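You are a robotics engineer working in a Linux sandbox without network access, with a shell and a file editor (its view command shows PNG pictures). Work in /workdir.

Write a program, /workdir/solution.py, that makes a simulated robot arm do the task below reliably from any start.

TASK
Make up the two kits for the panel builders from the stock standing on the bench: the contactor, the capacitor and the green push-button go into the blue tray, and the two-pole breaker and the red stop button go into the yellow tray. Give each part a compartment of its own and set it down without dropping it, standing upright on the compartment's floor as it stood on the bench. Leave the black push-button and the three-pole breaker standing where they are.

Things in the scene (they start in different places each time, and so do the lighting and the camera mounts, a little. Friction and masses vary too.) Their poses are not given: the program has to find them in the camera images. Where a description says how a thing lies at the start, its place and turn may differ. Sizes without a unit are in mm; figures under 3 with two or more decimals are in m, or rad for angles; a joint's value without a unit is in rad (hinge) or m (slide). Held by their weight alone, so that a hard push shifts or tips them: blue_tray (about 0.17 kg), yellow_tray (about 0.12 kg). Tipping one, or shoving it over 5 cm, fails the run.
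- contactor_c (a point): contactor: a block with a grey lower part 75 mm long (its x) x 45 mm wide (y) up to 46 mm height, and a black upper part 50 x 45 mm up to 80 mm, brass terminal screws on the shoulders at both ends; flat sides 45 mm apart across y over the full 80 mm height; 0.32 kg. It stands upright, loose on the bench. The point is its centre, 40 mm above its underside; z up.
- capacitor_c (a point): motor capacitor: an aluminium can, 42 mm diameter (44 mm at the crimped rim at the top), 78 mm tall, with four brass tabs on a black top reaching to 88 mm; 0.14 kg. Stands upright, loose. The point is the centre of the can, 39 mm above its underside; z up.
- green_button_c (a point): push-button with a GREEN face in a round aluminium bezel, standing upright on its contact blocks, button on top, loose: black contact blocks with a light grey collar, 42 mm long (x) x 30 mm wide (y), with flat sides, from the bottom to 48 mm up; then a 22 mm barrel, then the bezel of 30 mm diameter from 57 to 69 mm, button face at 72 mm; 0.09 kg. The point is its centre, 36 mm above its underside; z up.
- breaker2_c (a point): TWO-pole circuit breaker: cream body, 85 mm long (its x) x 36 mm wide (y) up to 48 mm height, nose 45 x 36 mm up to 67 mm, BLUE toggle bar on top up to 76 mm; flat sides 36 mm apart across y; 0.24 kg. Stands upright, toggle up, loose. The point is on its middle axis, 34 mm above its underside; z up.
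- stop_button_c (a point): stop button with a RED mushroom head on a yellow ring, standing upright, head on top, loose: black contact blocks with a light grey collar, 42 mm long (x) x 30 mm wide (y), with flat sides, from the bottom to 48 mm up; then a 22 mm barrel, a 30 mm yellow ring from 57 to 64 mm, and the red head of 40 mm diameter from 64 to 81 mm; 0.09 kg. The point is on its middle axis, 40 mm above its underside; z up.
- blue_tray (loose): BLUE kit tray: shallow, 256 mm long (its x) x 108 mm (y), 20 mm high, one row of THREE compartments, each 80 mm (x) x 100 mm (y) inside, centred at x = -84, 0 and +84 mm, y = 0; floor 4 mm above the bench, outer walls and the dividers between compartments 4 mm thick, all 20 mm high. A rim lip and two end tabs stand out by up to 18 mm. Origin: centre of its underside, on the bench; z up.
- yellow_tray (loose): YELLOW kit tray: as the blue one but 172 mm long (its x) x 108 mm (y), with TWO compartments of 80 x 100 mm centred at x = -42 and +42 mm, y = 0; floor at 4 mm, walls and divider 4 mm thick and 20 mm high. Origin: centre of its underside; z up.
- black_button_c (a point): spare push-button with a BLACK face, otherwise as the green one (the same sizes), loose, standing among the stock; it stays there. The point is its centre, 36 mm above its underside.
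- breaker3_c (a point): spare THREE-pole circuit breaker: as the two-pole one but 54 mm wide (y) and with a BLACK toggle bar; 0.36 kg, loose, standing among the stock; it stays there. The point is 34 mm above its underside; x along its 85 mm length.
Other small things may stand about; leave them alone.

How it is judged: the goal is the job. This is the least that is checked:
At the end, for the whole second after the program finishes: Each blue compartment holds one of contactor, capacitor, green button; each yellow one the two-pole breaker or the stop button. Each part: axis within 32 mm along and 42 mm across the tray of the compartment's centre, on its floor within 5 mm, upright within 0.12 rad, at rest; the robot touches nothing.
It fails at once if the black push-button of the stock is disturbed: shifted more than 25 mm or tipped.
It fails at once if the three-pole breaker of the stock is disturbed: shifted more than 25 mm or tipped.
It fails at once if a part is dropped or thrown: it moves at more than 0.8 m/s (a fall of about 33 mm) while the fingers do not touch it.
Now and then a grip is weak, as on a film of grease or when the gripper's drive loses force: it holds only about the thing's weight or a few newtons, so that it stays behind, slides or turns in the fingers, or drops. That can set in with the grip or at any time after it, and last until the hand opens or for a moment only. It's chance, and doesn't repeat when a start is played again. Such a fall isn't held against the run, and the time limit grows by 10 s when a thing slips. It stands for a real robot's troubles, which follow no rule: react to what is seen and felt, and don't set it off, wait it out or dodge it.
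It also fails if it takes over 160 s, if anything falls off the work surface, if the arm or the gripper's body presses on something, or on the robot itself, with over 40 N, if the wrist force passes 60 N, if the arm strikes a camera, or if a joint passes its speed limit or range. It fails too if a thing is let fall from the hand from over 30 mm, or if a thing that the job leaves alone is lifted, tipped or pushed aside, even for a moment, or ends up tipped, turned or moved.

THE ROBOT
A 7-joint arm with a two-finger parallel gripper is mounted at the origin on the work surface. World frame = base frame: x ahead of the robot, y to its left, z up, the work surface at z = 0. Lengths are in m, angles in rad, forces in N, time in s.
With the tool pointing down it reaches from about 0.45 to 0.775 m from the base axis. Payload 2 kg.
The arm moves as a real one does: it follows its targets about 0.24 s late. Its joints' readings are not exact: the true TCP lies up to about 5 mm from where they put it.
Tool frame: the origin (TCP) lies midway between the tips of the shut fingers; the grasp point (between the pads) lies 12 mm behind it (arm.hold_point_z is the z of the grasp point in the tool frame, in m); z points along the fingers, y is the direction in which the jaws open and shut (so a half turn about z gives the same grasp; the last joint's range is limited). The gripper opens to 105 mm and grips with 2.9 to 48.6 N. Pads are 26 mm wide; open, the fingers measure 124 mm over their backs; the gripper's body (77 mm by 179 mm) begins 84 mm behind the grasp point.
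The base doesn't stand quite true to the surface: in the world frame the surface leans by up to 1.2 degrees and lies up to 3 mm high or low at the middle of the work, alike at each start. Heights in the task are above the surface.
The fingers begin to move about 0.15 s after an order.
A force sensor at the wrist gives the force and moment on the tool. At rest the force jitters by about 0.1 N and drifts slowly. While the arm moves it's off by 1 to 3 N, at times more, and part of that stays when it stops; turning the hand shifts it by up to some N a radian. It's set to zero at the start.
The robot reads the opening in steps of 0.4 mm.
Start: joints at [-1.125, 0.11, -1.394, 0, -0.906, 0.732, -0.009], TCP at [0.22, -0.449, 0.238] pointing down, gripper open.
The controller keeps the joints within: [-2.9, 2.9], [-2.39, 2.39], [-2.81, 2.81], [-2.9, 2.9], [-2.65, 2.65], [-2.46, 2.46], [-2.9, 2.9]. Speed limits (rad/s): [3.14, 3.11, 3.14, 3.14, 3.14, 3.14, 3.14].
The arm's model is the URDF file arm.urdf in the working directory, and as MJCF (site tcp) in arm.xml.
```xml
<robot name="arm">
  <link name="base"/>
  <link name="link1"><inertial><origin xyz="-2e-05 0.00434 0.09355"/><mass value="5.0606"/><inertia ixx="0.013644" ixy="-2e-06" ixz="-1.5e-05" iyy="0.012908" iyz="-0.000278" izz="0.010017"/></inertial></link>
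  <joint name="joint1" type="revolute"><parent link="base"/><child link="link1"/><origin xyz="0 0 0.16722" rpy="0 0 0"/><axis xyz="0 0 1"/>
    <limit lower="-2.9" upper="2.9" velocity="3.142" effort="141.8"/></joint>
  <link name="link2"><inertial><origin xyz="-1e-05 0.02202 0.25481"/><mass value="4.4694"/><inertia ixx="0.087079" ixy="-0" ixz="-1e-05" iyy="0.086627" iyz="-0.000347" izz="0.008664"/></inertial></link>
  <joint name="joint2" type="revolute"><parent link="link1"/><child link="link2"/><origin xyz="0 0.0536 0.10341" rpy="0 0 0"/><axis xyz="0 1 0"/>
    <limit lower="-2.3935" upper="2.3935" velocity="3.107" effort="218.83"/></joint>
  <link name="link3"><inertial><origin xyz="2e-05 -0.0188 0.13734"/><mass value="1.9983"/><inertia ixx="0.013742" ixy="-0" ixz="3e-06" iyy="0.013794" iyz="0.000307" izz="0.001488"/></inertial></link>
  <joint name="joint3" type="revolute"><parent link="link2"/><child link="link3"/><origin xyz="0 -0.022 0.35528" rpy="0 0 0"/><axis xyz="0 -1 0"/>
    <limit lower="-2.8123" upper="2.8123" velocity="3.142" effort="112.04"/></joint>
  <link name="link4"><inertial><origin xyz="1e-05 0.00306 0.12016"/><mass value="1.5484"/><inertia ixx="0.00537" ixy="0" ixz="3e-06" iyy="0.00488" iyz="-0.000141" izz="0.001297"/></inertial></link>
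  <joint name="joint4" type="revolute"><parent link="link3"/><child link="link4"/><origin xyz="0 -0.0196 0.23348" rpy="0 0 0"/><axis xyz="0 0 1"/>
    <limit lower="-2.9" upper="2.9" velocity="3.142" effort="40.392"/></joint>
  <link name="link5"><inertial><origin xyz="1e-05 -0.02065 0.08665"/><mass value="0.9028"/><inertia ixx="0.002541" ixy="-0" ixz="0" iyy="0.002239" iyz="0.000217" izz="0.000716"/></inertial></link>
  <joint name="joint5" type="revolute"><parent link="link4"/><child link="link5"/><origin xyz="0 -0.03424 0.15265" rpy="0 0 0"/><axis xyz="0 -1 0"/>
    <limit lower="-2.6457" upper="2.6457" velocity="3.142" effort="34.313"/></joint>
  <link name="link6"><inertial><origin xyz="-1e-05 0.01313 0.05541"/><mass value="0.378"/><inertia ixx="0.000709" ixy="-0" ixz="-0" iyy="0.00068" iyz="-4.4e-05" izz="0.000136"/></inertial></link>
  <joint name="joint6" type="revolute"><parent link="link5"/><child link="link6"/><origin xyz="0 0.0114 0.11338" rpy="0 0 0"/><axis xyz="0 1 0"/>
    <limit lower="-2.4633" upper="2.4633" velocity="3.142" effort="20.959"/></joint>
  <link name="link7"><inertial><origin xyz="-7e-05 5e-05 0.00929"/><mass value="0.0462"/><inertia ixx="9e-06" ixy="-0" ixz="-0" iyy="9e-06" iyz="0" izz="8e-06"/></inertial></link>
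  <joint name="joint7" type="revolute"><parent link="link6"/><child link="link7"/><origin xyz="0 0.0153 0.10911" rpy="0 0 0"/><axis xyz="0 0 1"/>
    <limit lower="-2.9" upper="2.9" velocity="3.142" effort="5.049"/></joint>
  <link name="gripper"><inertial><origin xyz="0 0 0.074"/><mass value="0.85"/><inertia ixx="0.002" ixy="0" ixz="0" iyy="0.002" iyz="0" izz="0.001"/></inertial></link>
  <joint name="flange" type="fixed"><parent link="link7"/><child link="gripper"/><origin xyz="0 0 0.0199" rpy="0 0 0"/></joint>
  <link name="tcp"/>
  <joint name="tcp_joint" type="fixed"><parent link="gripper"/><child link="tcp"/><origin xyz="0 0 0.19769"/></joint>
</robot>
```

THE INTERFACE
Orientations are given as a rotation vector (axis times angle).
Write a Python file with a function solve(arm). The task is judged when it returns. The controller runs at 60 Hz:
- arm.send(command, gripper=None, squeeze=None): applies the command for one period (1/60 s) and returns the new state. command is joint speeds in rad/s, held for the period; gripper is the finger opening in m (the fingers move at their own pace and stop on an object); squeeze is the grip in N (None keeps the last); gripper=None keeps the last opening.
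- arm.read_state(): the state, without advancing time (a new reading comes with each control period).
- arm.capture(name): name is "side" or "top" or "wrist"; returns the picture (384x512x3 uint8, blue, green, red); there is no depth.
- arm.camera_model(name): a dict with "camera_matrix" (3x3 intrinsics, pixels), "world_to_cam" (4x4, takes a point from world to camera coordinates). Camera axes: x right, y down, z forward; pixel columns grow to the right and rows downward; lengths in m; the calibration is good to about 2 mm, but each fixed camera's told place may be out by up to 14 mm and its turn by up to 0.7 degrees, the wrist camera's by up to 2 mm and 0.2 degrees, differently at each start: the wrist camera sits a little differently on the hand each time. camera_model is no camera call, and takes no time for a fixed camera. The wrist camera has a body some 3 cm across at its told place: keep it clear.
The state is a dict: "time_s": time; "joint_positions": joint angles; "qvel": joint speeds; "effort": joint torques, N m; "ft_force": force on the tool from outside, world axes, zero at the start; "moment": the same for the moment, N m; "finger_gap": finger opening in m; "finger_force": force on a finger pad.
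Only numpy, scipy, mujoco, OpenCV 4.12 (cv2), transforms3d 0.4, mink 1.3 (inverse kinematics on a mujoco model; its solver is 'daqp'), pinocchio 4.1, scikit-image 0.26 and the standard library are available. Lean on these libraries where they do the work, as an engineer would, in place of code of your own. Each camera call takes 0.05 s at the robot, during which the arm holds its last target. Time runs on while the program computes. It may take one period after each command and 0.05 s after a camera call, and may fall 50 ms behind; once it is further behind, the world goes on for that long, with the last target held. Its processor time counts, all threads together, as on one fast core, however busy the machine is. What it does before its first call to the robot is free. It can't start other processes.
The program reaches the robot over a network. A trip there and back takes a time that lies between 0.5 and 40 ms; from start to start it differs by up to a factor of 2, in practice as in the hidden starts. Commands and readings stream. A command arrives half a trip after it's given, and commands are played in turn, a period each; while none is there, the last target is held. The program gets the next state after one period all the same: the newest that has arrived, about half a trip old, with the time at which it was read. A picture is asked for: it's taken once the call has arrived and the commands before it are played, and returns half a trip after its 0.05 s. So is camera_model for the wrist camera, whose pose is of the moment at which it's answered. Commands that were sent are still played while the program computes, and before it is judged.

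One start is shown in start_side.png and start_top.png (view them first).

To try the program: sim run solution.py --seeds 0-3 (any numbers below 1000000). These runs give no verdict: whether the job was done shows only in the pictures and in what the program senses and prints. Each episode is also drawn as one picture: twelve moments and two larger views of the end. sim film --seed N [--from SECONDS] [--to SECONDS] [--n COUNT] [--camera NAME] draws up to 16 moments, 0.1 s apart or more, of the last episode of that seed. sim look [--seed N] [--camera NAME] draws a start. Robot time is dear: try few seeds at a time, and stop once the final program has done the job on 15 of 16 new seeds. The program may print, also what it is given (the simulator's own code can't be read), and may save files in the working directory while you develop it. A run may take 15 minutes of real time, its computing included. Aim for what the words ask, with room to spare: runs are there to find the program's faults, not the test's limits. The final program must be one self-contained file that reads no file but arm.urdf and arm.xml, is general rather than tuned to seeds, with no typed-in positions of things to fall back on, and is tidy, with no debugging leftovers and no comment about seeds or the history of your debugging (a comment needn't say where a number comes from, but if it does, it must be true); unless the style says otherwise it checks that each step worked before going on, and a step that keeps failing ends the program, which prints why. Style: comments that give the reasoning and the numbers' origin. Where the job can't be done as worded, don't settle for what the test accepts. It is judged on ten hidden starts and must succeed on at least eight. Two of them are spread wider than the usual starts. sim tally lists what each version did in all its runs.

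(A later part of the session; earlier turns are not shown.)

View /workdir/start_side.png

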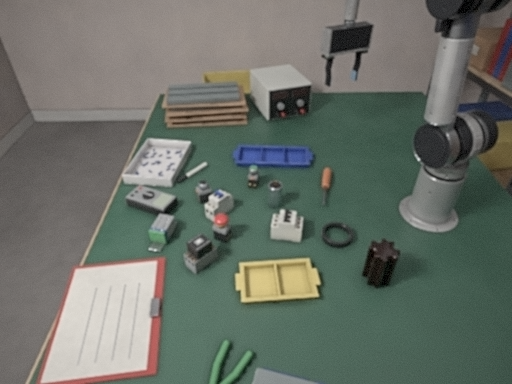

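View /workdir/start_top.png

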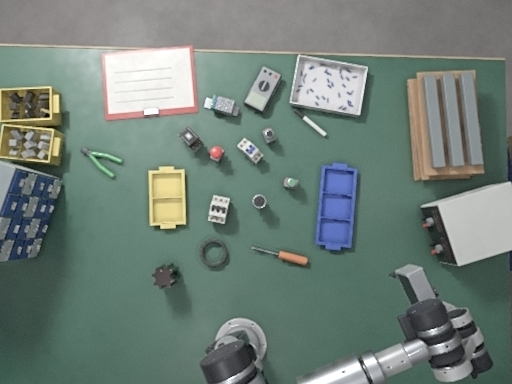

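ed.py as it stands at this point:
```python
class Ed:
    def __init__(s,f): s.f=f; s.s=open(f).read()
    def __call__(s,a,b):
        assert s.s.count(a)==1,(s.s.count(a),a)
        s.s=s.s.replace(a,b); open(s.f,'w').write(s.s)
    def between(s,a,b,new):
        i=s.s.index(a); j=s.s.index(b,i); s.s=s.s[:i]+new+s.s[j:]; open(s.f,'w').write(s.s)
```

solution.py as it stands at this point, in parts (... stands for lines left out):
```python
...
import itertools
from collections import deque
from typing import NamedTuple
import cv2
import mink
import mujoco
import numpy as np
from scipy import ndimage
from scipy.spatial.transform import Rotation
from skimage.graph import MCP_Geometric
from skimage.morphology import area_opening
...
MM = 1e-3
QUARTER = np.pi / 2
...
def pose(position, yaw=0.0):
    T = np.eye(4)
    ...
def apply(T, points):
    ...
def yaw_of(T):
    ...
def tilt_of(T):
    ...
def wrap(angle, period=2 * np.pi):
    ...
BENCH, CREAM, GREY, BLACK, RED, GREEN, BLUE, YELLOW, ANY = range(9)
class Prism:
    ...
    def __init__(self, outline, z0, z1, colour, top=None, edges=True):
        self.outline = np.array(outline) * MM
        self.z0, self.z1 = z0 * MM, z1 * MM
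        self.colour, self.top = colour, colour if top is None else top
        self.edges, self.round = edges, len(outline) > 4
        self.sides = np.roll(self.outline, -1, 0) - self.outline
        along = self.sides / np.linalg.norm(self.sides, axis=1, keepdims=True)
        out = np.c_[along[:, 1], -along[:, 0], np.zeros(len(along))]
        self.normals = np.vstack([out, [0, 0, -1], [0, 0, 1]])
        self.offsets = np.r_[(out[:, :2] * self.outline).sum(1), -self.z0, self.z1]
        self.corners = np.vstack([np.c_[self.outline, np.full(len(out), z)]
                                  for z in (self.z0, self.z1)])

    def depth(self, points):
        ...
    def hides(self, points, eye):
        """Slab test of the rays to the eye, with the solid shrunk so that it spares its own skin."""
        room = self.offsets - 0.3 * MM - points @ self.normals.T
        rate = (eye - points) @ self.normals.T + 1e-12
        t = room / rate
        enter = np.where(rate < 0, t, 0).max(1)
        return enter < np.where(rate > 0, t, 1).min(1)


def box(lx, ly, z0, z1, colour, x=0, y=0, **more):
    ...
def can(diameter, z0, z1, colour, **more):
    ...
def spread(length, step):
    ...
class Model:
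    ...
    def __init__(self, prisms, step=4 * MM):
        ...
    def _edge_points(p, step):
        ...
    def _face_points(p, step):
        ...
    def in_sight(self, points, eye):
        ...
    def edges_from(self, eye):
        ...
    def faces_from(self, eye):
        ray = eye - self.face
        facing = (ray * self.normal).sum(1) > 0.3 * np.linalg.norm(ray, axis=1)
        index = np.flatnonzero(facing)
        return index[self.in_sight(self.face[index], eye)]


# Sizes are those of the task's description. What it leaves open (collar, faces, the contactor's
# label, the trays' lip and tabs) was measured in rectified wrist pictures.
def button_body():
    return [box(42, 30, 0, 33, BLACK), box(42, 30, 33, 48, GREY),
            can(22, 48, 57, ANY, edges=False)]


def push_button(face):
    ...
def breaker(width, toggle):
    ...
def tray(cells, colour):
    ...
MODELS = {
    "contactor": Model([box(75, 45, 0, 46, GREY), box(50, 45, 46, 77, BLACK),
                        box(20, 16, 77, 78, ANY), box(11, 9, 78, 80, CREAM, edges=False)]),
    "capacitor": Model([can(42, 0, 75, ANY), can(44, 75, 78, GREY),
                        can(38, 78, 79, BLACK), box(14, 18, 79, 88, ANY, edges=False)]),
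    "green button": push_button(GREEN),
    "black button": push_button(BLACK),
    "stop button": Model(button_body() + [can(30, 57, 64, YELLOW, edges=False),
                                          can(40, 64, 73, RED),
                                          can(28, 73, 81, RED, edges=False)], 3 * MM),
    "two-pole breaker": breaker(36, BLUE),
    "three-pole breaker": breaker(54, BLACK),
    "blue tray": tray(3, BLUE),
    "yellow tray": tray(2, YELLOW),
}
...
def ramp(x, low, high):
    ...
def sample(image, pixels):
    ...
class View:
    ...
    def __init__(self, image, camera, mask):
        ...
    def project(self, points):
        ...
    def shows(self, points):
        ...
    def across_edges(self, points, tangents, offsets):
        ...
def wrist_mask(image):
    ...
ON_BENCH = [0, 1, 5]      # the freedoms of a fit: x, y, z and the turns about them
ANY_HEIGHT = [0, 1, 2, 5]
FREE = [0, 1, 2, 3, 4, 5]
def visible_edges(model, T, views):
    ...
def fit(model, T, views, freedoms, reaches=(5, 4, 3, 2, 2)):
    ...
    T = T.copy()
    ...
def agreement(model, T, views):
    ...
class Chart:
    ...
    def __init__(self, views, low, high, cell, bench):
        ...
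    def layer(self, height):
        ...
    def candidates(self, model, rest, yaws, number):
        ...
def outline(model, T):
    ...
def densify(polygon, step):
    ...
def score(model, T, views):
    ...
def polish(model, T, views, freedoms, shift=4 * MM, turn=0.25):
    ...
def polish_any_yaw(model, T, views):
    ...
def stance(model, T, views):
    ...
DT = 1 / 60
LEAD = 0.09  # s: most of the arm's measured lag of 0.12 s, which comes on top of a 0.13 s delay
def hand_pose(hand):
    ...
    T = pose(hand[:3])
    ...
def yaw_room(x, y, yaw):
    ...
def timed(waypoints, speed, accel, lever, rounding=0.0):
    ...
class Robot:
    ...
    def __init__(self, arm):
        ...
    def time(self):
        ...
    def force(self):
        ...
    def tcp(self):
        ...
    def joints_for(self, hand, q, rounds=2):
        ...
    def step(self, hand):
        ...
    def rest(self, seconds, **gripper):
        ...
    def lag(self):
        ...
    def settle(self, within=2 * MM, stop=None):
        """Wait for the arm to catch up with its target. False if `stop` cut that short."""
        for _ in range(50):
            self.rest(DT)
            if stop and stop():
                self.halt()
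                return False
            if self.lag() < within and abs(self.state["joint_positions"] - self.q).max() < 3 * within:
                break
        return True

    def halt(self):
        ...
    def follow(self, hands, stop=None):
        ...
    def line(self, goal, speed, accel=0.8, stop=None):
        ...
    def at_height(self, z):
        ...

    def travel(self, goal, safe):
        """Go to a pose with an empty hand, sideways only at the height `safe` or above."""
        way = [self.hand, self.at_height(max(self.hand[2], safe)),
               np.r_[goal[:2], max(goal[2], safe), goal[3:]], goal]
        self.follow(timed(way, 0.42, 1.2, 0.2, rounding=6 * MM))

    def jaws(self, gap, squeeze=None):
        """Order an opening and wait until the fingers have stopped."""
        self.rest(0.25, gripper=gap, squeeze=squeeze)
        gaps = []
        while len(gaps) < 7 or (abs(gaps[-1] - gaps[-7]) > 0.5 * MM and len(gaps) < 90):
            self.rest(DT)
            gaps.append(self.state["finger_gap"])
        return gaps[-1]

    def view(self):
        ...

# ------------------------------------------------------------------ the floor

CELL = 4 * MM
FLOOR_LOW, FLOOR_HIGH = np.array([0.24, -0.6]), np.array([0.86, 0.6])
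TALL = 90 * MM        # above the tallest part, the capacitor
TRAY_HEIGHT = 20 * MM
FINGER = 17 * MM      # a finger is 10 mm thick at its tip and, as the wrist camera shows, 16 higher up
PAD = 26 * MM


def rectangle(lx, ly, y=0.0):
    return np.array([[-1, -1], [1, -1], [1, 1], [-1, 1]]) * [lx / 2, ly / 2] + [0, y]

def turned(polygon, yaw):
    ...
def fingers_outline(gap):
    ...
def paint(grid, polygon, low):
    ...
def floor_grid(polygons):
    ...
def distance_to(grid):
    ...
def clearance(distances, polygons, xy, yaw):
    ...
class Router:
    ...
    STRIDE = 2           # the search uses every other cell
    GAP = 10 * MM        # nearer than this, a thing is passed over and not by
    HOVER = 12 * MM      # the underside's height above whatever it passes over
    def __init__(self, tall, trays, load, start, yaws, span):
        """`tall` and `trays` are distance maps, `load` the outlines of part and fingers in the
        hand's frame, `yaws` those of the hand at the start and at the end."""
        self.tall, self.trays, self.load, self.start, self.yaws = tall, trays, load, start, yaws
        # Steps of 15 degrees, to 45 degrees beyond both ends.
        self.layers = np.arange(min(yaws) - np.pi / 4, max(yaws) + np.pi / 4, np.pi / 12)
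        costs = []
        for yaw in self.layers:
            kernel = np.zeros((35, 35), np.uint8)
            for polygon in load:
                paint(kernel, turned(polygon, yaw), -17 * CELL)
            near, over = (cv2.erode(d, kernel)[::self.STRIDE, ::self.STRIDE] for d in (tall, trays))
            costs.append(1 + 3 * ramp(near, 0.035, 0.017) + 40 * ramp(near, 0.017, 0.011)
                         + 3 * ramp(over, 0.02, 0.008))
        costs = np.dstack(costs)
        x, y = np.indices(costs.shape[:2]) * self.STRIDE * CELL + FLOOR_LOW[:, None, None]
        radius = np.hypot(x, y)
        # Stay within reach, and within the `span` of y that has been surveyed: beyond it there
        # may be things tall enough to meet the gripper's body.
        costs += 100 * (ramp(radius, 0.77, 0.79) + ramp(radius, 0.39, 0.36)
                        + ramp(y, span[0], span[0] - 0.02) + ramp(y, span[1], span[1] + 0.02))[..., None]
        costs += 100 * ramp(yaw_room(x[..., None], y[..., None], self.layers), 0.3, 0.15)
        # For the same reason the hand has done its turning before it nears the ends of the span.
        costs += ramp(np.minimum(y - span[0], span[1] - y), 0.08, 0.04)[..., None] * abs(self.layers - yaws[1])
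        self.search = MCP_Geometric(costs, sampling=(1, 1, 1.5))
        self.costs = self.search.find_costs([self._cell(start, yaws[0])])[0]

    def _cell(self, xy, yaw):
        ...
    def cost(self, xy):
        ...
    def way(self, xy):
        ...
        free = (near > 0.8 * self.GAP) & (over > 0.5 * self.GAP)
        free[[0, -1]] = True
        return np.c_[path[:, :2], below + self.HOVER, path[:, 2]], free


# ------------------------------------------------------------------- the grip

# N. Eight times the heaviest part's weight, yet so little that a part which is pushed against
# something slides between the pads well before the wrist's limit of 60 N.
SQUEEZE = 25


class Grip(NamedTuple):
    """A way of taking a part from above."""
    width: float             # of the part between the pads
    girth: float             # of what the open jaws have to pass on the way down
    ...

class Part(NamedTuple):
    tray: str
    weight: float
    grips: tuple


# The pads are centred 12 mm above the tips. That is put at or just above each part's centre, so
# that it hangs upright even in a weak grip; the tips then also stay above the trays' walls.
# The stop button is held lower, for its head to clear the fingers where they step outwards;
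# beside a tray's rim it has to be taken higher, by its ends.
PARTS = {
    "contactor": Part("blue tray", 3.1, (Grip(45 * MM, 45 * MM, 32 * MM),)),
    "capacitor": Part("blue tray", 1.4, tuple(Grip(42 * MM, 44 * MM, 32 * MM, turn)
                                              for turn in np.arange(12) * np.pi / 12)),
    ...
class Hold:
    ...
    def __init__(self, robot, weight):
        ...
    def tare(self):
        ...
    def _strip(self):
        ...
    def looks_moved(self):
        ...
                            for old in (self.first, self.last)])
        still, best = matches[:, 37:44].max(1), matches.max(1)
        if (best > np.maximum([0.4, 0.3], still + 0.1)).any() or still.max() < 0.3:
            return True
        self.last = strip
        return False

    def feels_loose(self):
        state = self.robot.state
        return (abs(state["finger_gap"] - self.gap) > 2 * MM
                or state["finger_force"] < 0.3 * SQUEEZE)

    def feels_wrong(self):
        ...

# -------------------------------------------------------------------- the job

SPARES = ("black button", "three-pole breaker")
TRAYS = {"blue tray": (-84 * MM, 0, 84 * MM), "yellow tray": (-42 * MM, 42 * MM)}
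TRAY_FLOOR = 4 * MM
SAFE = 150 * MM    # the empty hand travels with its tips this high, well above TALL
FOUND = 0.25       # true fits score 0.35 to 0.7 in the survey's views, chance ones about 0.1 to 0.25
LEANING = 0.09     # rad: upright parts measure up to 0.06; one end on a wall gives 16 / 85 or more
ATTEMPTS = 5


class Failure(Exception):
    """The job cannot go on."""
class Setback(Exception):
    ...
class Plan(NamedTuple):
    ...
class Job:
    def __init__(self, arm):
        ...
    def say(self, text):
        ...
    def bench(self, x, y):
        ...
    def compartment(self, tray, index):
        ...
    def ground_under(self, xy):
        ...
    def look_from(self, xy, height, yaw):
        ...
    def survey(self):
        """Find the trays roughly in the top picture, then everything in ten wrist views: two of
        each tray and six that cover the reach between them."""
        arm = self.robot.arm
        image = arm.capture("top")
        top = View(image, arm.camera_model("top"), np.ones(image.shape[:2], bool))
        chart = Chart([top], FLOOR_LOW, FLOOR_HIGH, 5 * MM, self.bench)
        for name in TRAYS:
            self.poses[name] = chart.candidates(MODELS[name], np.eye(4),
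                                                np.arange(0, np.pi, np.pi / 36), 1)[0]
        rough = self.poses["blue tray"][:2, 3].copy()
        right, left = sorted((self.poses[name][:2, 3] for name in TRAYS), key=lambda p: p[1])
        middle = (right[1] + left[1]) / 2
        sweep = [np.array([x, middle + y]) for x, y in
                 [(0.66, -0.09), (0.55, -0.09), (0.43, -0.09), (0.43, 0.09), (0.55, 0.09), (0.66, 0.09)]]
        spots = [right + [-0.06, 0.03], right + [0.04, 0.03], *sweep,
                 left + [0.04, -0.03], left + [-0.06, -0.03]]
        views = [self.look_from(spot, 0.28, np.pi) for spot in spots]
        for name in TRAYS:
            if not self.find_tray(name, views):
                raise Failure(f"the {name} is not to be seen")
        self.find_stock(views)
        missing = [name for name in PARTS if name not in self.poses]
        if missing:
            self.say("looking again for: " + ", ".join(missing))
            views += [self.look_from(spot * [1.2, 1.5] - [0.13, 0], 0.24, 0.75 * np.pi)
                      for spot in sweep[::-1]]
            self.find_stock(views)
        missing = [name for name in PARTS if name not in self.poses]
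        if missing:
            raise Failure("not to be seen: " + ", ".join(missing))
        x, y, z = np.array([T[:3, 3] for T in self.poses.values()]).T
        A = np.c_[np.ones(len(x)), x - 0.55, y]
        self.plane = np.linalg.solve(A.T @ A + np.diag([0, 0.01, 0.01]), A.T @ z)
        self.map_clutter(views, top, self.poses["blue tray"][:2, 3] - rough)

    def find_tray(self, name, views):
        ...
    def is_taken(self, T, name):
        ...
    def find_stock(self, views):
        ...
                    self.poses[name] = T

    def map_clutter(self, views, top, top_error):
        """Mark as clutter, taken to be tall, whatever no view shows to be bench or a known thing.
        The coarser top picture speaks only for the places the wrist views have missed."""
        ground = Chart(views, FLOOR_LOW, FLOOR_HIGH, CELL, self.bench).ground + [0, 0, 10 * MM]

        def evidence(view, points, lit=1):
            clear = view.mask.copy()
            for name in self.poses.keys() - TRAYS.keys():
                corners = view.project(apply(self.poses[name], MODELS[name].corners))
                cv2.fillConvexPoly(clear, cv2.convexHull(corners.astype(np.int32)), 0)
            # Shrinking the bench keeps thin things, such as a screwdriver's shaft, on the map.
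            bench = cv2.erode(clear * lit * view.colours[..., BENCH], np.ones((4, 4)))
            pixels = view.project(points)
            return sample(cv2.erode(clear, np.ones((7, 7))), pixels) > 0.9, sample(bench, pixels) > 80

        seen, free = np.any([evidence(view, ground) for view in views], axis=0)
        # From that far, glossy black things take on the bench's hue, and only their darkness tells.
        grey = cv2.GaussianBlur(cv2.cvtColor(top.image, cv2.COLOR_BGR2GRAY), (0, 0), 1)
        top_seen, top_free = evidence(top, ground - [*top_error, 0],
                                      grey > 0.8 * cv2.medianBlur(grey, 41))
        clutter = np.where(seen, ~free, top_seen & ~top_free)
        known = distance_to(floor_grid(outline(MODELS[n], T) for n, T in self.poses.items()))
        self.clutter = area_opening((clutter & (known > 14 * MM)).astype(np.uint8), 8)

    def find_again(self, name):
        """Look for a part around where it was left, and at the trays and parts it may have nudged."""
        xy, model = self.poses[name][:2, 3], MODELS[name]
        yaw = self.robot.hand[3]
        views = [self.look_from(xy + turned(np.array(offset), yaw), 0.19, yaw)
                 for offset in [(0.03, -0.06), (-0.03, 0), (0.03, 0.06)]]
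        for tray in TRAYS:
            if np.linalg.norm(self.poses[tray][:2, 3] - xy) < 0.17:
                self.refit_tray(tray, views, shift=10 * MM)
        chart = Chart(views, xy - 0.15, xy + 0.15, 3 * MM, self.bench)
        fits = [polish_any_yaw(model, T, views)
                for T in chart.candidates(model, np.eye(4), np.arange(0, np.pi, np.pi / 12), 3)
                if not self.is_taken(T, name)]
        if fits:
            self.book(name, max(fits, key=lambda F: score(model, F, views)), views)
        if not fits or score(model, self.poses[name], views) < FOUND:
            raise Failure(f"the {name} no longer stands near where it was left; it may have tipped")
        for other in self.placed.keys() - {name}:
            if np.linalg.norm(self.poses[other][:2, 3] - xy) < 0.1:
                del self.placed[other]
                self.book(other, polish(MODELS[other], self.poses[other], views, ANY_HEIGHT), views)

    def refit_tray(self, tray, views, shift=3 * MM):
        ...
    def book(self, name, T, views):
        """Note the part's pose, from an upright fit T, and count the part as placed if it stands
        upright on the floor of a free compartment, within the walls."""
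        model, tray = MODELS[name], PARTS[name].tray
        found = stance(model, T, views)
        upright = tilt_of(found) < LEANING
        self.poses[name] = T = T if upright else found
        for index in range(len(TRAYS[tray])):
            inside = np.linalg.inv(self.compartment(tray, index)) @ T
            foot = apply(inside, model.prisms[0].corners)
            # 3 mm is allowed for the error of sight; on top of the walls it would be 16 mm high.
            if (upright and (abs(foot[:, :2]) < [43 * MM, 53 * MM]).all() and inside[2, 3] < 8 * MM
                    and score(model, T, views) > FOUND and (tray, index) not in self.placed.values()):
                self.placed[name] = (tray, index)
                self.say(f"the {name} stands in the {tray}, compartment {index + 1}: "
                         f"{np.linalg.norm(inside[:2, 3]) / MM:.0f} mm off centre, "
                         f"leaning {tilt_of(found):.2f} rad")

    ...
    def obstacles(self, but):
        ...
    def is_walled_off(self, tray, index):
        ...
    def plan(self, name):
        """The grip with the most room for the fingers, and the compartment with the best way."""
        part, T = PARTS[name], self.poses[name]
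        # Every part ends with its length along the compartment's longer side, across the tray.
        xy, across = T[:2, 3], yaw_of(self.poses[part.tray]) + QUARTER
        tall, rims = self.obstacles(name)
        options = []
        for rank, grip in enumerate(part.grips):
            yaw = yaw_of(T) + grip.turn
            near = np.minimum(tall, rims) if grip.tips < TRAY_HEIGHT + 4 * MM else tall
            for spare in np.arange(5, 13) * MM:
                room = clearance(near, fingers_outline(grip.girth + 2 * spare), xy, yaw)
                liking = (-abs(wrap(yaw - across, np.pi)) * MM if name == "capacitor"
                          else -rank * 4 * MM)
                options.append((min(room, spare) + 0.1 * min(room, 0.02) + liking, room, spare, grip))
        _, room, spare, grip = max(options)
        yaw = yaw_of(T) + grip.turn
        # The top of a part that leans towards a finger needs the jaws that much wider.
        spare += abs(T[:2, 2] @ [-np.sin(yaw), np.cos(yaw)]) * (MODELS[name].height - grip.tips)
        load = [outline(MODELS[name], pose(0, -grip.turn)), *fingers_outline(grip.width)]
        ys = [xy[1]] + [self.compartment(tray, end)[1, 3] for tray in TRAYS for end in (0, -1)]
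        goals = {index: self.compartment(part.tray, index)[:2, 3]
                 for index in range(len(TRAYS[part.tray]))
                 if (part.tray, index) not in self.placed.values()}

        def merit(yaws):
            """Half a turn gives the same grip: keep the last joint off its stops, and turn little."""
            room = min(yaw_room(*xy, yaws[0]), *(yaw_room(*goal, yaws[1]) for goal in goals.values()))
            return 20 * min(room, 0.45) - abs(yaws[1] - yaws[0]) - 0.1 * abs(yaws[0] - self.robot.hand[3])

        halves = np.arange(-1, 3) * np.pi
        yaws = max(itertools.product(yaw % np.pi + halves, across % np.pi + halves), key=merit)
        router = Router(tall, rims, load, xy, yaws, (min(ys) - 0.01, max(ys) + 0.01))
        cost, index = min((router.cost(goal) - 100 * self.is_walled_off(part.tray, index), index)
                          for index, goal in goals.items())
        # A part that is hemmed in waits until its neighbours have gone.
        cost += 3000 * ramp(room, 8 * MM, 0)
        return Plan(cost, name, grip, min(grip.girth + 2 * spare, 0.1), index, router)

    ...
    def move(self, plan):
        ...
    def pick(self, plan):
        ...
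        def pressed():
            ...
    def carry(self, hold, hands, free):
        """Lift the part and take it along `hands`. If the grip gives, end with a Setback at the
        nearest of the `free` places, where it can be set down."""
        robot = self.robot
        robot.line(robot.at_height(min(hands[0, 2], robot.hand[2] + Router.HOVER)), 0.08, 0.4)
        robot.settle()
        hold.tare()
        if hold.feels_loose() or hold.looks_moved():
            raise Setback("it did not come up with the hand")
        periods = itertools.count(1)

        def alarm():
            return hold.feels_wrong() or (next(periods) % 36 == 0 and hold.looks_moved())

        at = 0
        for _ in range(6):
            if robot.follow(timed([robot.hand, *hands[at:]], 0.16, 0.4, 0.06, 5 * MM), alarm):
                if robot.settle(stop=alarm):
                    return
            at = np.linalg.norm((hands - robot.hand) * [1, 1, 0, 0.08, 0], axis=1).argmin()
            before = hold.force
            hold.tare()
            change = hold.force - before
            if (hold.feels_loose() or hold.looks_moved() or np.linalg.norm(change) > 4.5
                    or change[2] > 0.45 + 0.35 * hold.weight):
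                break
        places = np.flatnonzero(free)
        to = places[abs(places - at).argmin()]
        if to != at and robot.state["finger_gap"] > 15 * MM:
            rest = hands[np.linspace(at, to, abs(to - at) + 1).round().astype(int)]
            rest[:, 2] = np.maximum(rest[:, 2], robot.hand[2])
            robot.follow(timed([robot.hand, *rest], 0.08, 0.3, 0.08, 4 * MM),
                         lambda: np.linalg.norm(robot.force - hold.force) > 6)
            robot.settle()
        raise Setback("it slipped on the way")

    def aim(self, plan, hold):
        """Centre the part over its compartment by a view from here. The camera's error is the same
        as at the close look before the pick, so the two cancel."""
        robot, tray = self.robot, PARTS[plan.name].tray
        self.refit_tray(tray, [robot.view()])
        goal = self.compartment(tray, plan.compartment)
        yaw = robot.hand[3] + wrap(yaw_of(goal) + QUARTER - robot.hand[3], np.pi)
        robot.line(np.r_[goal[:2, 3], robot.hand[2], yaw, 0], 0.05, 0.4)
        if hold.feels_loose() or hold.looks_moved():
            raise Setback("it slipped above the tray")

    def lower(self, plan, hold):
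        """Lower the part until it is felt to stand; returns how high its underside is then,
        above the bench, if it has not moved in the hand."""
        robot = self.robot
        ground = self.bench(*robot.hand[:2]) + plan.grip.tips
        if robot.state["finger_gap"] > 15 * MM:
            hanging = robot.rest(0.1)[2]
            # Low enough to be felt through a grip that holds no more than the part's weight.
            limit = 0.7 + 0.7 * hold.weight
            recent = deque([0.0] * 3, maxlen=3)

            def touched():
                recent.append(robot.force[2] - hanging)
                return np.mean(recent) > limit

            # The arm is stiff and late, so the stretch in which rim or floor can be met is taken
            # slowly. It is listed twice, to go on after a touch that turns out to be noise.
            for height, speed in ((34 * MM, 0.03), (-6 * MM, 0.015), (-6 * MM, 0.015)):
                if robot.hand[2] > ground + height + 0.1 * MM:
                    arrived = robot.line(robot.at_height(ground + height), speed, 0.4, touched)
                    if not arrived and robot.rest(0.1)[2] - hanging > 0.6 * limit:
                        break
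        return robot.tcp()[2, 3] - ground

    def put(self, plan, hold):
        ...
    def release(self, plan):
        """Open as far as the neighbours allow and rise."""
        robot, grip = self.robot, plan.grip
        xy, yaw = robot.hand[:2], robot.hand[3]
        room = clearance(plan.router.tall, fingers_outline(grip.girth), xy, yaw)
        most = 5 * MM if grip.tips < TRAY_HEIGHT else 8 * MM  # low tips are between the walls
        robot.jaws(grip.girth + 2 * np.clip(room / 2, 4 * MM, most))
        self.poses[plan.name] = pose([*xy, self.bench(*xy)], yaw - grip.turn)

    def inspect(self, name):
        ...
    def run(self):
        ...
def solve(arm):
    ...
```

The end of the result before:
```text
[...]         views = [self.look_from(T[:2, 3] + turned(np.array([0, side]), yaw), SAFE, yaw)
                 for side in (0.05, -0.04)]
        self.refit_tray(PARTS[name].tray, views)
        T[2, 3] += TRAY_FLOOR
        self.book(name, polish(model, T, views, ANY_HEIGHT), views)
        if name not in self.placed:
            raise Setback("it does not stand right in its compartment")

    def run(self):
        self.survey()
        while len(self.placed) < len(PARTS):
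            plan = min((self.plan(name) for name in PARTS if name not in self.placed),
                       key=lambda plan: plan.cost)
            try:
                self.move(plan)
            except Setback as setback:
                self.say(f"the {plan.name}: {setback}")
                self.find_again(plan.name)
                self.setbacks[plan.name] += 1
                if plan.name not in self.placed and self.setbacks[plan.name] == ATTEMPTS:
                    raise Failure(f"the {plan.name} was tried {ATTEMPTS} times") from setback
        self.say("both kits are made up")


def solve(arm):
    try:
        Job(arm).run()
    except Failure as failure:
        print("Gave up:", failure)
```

```bash
cd /workdir; python - <<'E'
from ed import Ed
s=Ed('solution.py')
s('''# Sizes are those of the task's description. What it leaves open (collar, faces, the contactor's
# label, the trays' lip and tabs) was measured in rectified wrist pictures.''','''# Sizes are those of the task's description. What it leaves open (collar, faces, toggles, the
# contactor's top, the trays' lip and tabs) is estimated from wrist pictures.''')
s('''        self.round = ''','''        self.round = ''') if 0 else None
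s('''"""Slab test of the rays to the eye, with the solid shrunk so that it spares its own skin."""''','''"""Slab test of the rays to the eye; the solid is shrunk so as to spare its own skin."""''')
s('''            if self.lag() < within and abs(self.state["joint_positions"] - self.q).max() < 3 * within:
''','''            joint_lag = abs(self.state["joint_positions"] - self.q).max()
            if self.lag() < within and joint_lag < within / 0.33:  # as an angle, seen from 0.33 m
''')
s("FINGER = 17 * MM      # a finger is 10 mm thick at its tip and, as the wrist camera shows, 16 higher up","FINGER = 17 * MM      # 10 mm thick at the tip and, as the wrist camera shows, 16 mm higher up")
s.between("        radius = np.hypot(x, y)","        self.search = MCP",'''        x, y = x[..., None], y[..., None]
        # Stay within the arm's reach and the last joint's range.
        costs += 100 * (ramp(np.hypot(x, y), 0.77, 0.79) + ramp(np.hypot(x, y), 0.39, 0.36)
                        + ramp(yaw_room(x, y, self.layers), 0.3, 0.15))
        # Beyond the `span` of y there may be things tall enough to meet the gripper's body: stay
        # inside it, and finish turning before nearing its ends.
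        inside = np.minimum(y - span[0], span[1] - y)
        costs += 100 * ramp(inside, 0, -0.02)
        costs += ramp(inside, 0.08, 0.04) * abs(self.layers - yaws[1])
''')
s('''            costs.append(1 + 3''','''            # Per step: a little more near anything or over a rim, much more over a tall thing.
            costs.append(1 + 3''')
s('''# N. Eight times the heaviest part's weight, yet so little that a part which is pushed against
# something slides between the pads well before the wrist's limit of 60 N.
''','''# N: eight times the heaviest part's weight, and no more, so that a part which is pushed against
# something can give way between the pads.
''')
s("# The pads are centred 12 mm above the tips. That is put at or just above each part's centre, so\n# that it hangs","# The grasp point is 12 mm above the tips. It is put at or just above each part's centre, so that\n# the part hangs")
s("FOUND = 0.25       # true fits score 0.35 to 0.7 in the survey's views, chance ones about 0.1 to 0.25","FOUND = 0.25       # in recorded views true fits scored 0.33 to 0.8, chance ones mostly under 0.25")
s('''        sweep = [np.array([x, middle + y]) for x, y in
                 [(0.66, -0.09), (0.55, -0.09), (0.43, -0.09), (0.43, 0.09), (0.55, 0.09), (0.66, 0.09)]]
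''','''        # From this height a view has 0.19 m by 0.6 m clear of the hand at the parts' tops, so these
        # rows overlap and every place is seen from several sides.
        rows = (0.66, 0.55, 0.43)
        sweep = ([np.array([x, middle - 0.09]) for x in rows]
                 + [np.array([x, middle + 0.09]) for x in rows[::-1]])
''')
s("has 0.19 m by 0.6 m clear","has about 0.18 m by 0.6 m clear")
s("            views += [self.look_from(spot * [1.2","            # The same sweep spread wider, lower and turned, for other angles to the light.\n            views += [self.look_from(spot * [1.2")
s("        A = np.c_[np.ones(len(x))","        # The bench's plane through all the things' undersides, its slopes damped towards level.\n        A = np.c_[np.ones(len(x))")
s('''            return sample(cv2.erode(clear, np.ones((7, 7))), pixels) > 0.9, sample(bench, pixels) > 80
''','''            return (sample(cv2.erode(clear, np.ones((7, 7))), pixels) > 0.9,
                    sample(bench, pixels) > 80)
''')
s('''        def evidence(view, points, lit=1):
''','''        def evidence(view, points, lit=1):
            """Which of the points the view shows, and which it shows to be bare bench."""
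''')
s("# From that far, glossy black things take on the bench's hue, and only their darkness tells.","# From that far glossy black things take on the bench's hue; only their darkness tells.")
s('"""Look for a part around where it was left, and at the trays and parts it may have nudged."""','"""Look for a part around where it was left, and at what it may have nudged."""')
s('''                    and score(model, T, views) > FOUND and (tray, index) not in self.placed.values()):''','''                    and (tray, index) not in self.placed.values()
                    and score(model, T, views) > FOUND):''')
s('''                options.append((min(room, spare) + 0.1 * min(room, 0.02) + liking, room, spare, grip))
''','''                # The tighter side of a finger counts: towards the part or towards its neighbours.
                margin = min(room, spare) + 0.1 * min(room, 0.02)
                options.append((margin + liking, room, spare, grip))
''')
s('''                liking = (-abs''','''                # Other things being equal: little turning for the can, else the first grip listed.
                liking = (-abs''')
s.between('''            """Half a turn gives''',"        halves =",'''            """Half a turn gives the same grip: keep the last joint off its stops, turn little."""
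            start, end = yaws
            slack = min(yaw_room(*xy, start), *(yaw_room(*goal, end) for goal in goals.values()))
            return 20 * min(slack, 0.45) - abs(end - start) - 0.1 * abs(start - self.robot.hand[3])

''')
s("so the two cancel.","so the two largely cancel.")
s('''        def alarm():
''','''        def alarm():
            """Touch in every period, and a picture every 0.6 s."""
''')
s('''        at = 0
        for _ in range(6):
''','''        # An alarm stops the arm. At rest the senses are surer, and if all is well it goes on.
        at = 0
        for _ in range(6):
''')
s('"""Open as far as the neighbours allow and rise."""','"""Open as far as the neighbours allow."""')
s('''        robot.jaws(grip.girth + 2 * np.clip(room / 2, 4 * MM, most))
''','''        opening = grip.girth + 2 * np.clip(room / 2, 4 * MM, most)
        if not any(robot.jaws(opening) > grip.girth + 3 * MM for _ in range(ATTEMPTS)):
            raise Failure(f"the jaws do not let go of the {plan.name}")
''')
s("def jaws(self, gap, squeeze=None):\n        \"\"\"Order an opening and wait until the fingers have stopped.","def jaws(self, gap, squeeze=None):\n        \"\"\"Order an opening, wait until the fingers have stopped, and return their gap.")
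s('''        if robot.state["finger_gap"] > 15 * MM:
            hanging''','''        if not hold.is_empty():
            hanging''')
s('''if to != at and robot.state["finger_gap"] > 15 * MM:''','''if to != at and not hold.is_empty():''')
s('''    def feels_loose(self):''','''    def is_empty(self):
        return self.robot.state["finger_gap"] < 15 * MM  # no part is thinner than 22 mm anywhere

    def feels_loose(self):''')
s("# no part is thinner than 22 mm anywhere","# less than a button's 22 mm barrel")
E
awk 'length>100{print FILENAME": "FNR": "length}' solution.py; sed -n 1,30p solution.py; grep -n "DEBUG\|DBG\|seed" solution.py; sim run solution.py --seeds 2000-2003
```

```text
solution.py: 940: 106
"""Make up two kits from the stock on the bench.

1. Survey. The top picture gives the trays roughly; ten wrist views give trays and parts to a few
   millimetres, by fitting solid models to their edges, and a map of everything else.
2. For each part, the easiest first: a close look, a grip from above, a low carry round the other
   things, a second look over the compartment, a set-down by feel, and a look at the result.
3. The grip is watched by touch and sight all the way. After a slip the part is set down, found
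   again and taken anew. A part that has fallen over is not stood up: the program ends and says so.
"""
import itertools
from collections import deque
from typing import NamedTuple

import cv2
import mink
import mujoco
import numpy as np
from scipy import ndimage
from scipy.spatial.transform import Rotation
from skimage.graph import MCP_Geometric
from skimage.morphology import area_opening

cv2.setNumThreads(1)
MM = 1e-3
QUARTER = np.pi / 2

# ------------------------------------------------------------------ geometry


def pose(position, yaw=0.0):
seed 2000: ran (105.42 s, 7.57 s of it while the program computed)
  peaks (forces smoothed over 0.04 s; joint_speed as a share of its limit): {'wrist_N': 18.35, 'joint_speed': 0.62}
  printed:
      31.2 s  the two-pole breaker stands in the yellow tray, compartment 2: 1 mm off centre, leaning 0.02 rad
      48.3 s  the stop button stands in the yellow tray, compartment 1: 2 mm off centre, leaning 0.02 rad
      65.6 s  the green button stands in the blue tray, compartment 3: 2 mm off centre, leaning 0.06 rad
      84.0 s  the capacitor stands in the blue tray, compartment 2: 1 mm off centre, leaning 0.06 rad
     103.9 s  the contactor stands in the blue tray, compartment 1: 0 mm off centre, leaning 0.02 rad
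     103.9 s  both kits are made up
seed 2001: ran (93.77 s, 6.72 s of it while the program computed)
  peaks (forces smoothed over 0.04 s; joint_speed as a share of its limit): {'wrist_N': 15.47, 'joint_speed': 0.62}
  printed:
      30.9 s  the green button stands in the blue tray, compartment 3: 1 mm off centre, leaning 0.02 rad
      45.9 s  the stop button stands in the yellow tray, compartment 2: 5 mm off centre, leaning 0.01 rad
      62.1 s  the capacitor stands in the blue tray, compartment 2: 3 mm off centre, leaning 0.02 rad
      77.5 s  the two-pole breaker stands in the yellow tray, compartment 1: 1 mm off centre, leaning 0.02 rad
      92.2 s  the contactor stands in the blue tray, compartment 1: 1 mm off centre, leaning 0.02 rad
      92.2 s  both kits are made up
seed 2002: ran (96.07 s, 6.86 s of it while the program computed)
  peaks (forces smoothed over 0.04 s; joint_speed as a share of its limit): {'wrist_N': 14.86, 'joint_speed': 0.62}
  printed:
      30.5 s  the capacitor stands in the blue tray, compartment 2: 1 mm off centre, leaning 0.01 rad
      46.1 s  the two-pole breaker stands in the yellow tray, compartment 1: 2 mm off centre, leaning 0.02 rad
      61.9 s  the stop button stands in the yellow tray, compartment 2: 1 mm off centre, leaning 0.01 rad
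      77.6 s  the green button stands in the blue tray, compartment 1: 1 mm off centre, leaning 0.03 rad
      94.5 s  the contactor stands in the blue tray, compartment 3: 2 mm off centre, leaning 0.01 rad
      94.5 s  both kits are made up
seed 2003: ran (91.27 s, 6.08 s of it while the program computed)
  peaks (forces smoothed over 0.04 s; joint_speed as a share of its limit): {'wrist_N': 25.6, 'joint_speed': 0.52}
  printed:
      28.3 s  the contactor stands in the blue tray, compartment 3: 0 mm off centre, leaning 0.01 rad
      41.6 s  the stop button stands in the yellow tray, compartment 1: 1 mm off centre, leaning 0.02 rad
      55.4 s  the two-pole breaker stands in the yellow tray, compartment 2: 1 mm off centre, leaning 0.02 rad
      70.4 s  the capacitor stands in the blue tray, compartment 2: 0 mm off centre, leaning 0.01 rad
      89.7 s  the green button stands in the blue tray, compartment 1: 1 mm off centre, leaning 0.02 rad
      89.7 s  both kits are made up
seed 2000 drawn, picture: /workdir/pics/film_33_2000.png
seed 2001 drawn, picture: /workdir/pics/film_33_2001.png
seed 2002 drawn, picture: /workdir/pics/film_33_2002.png
seed 2003 drawn, picture: /workdir/pics/film_33_2003.png
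4 run
```

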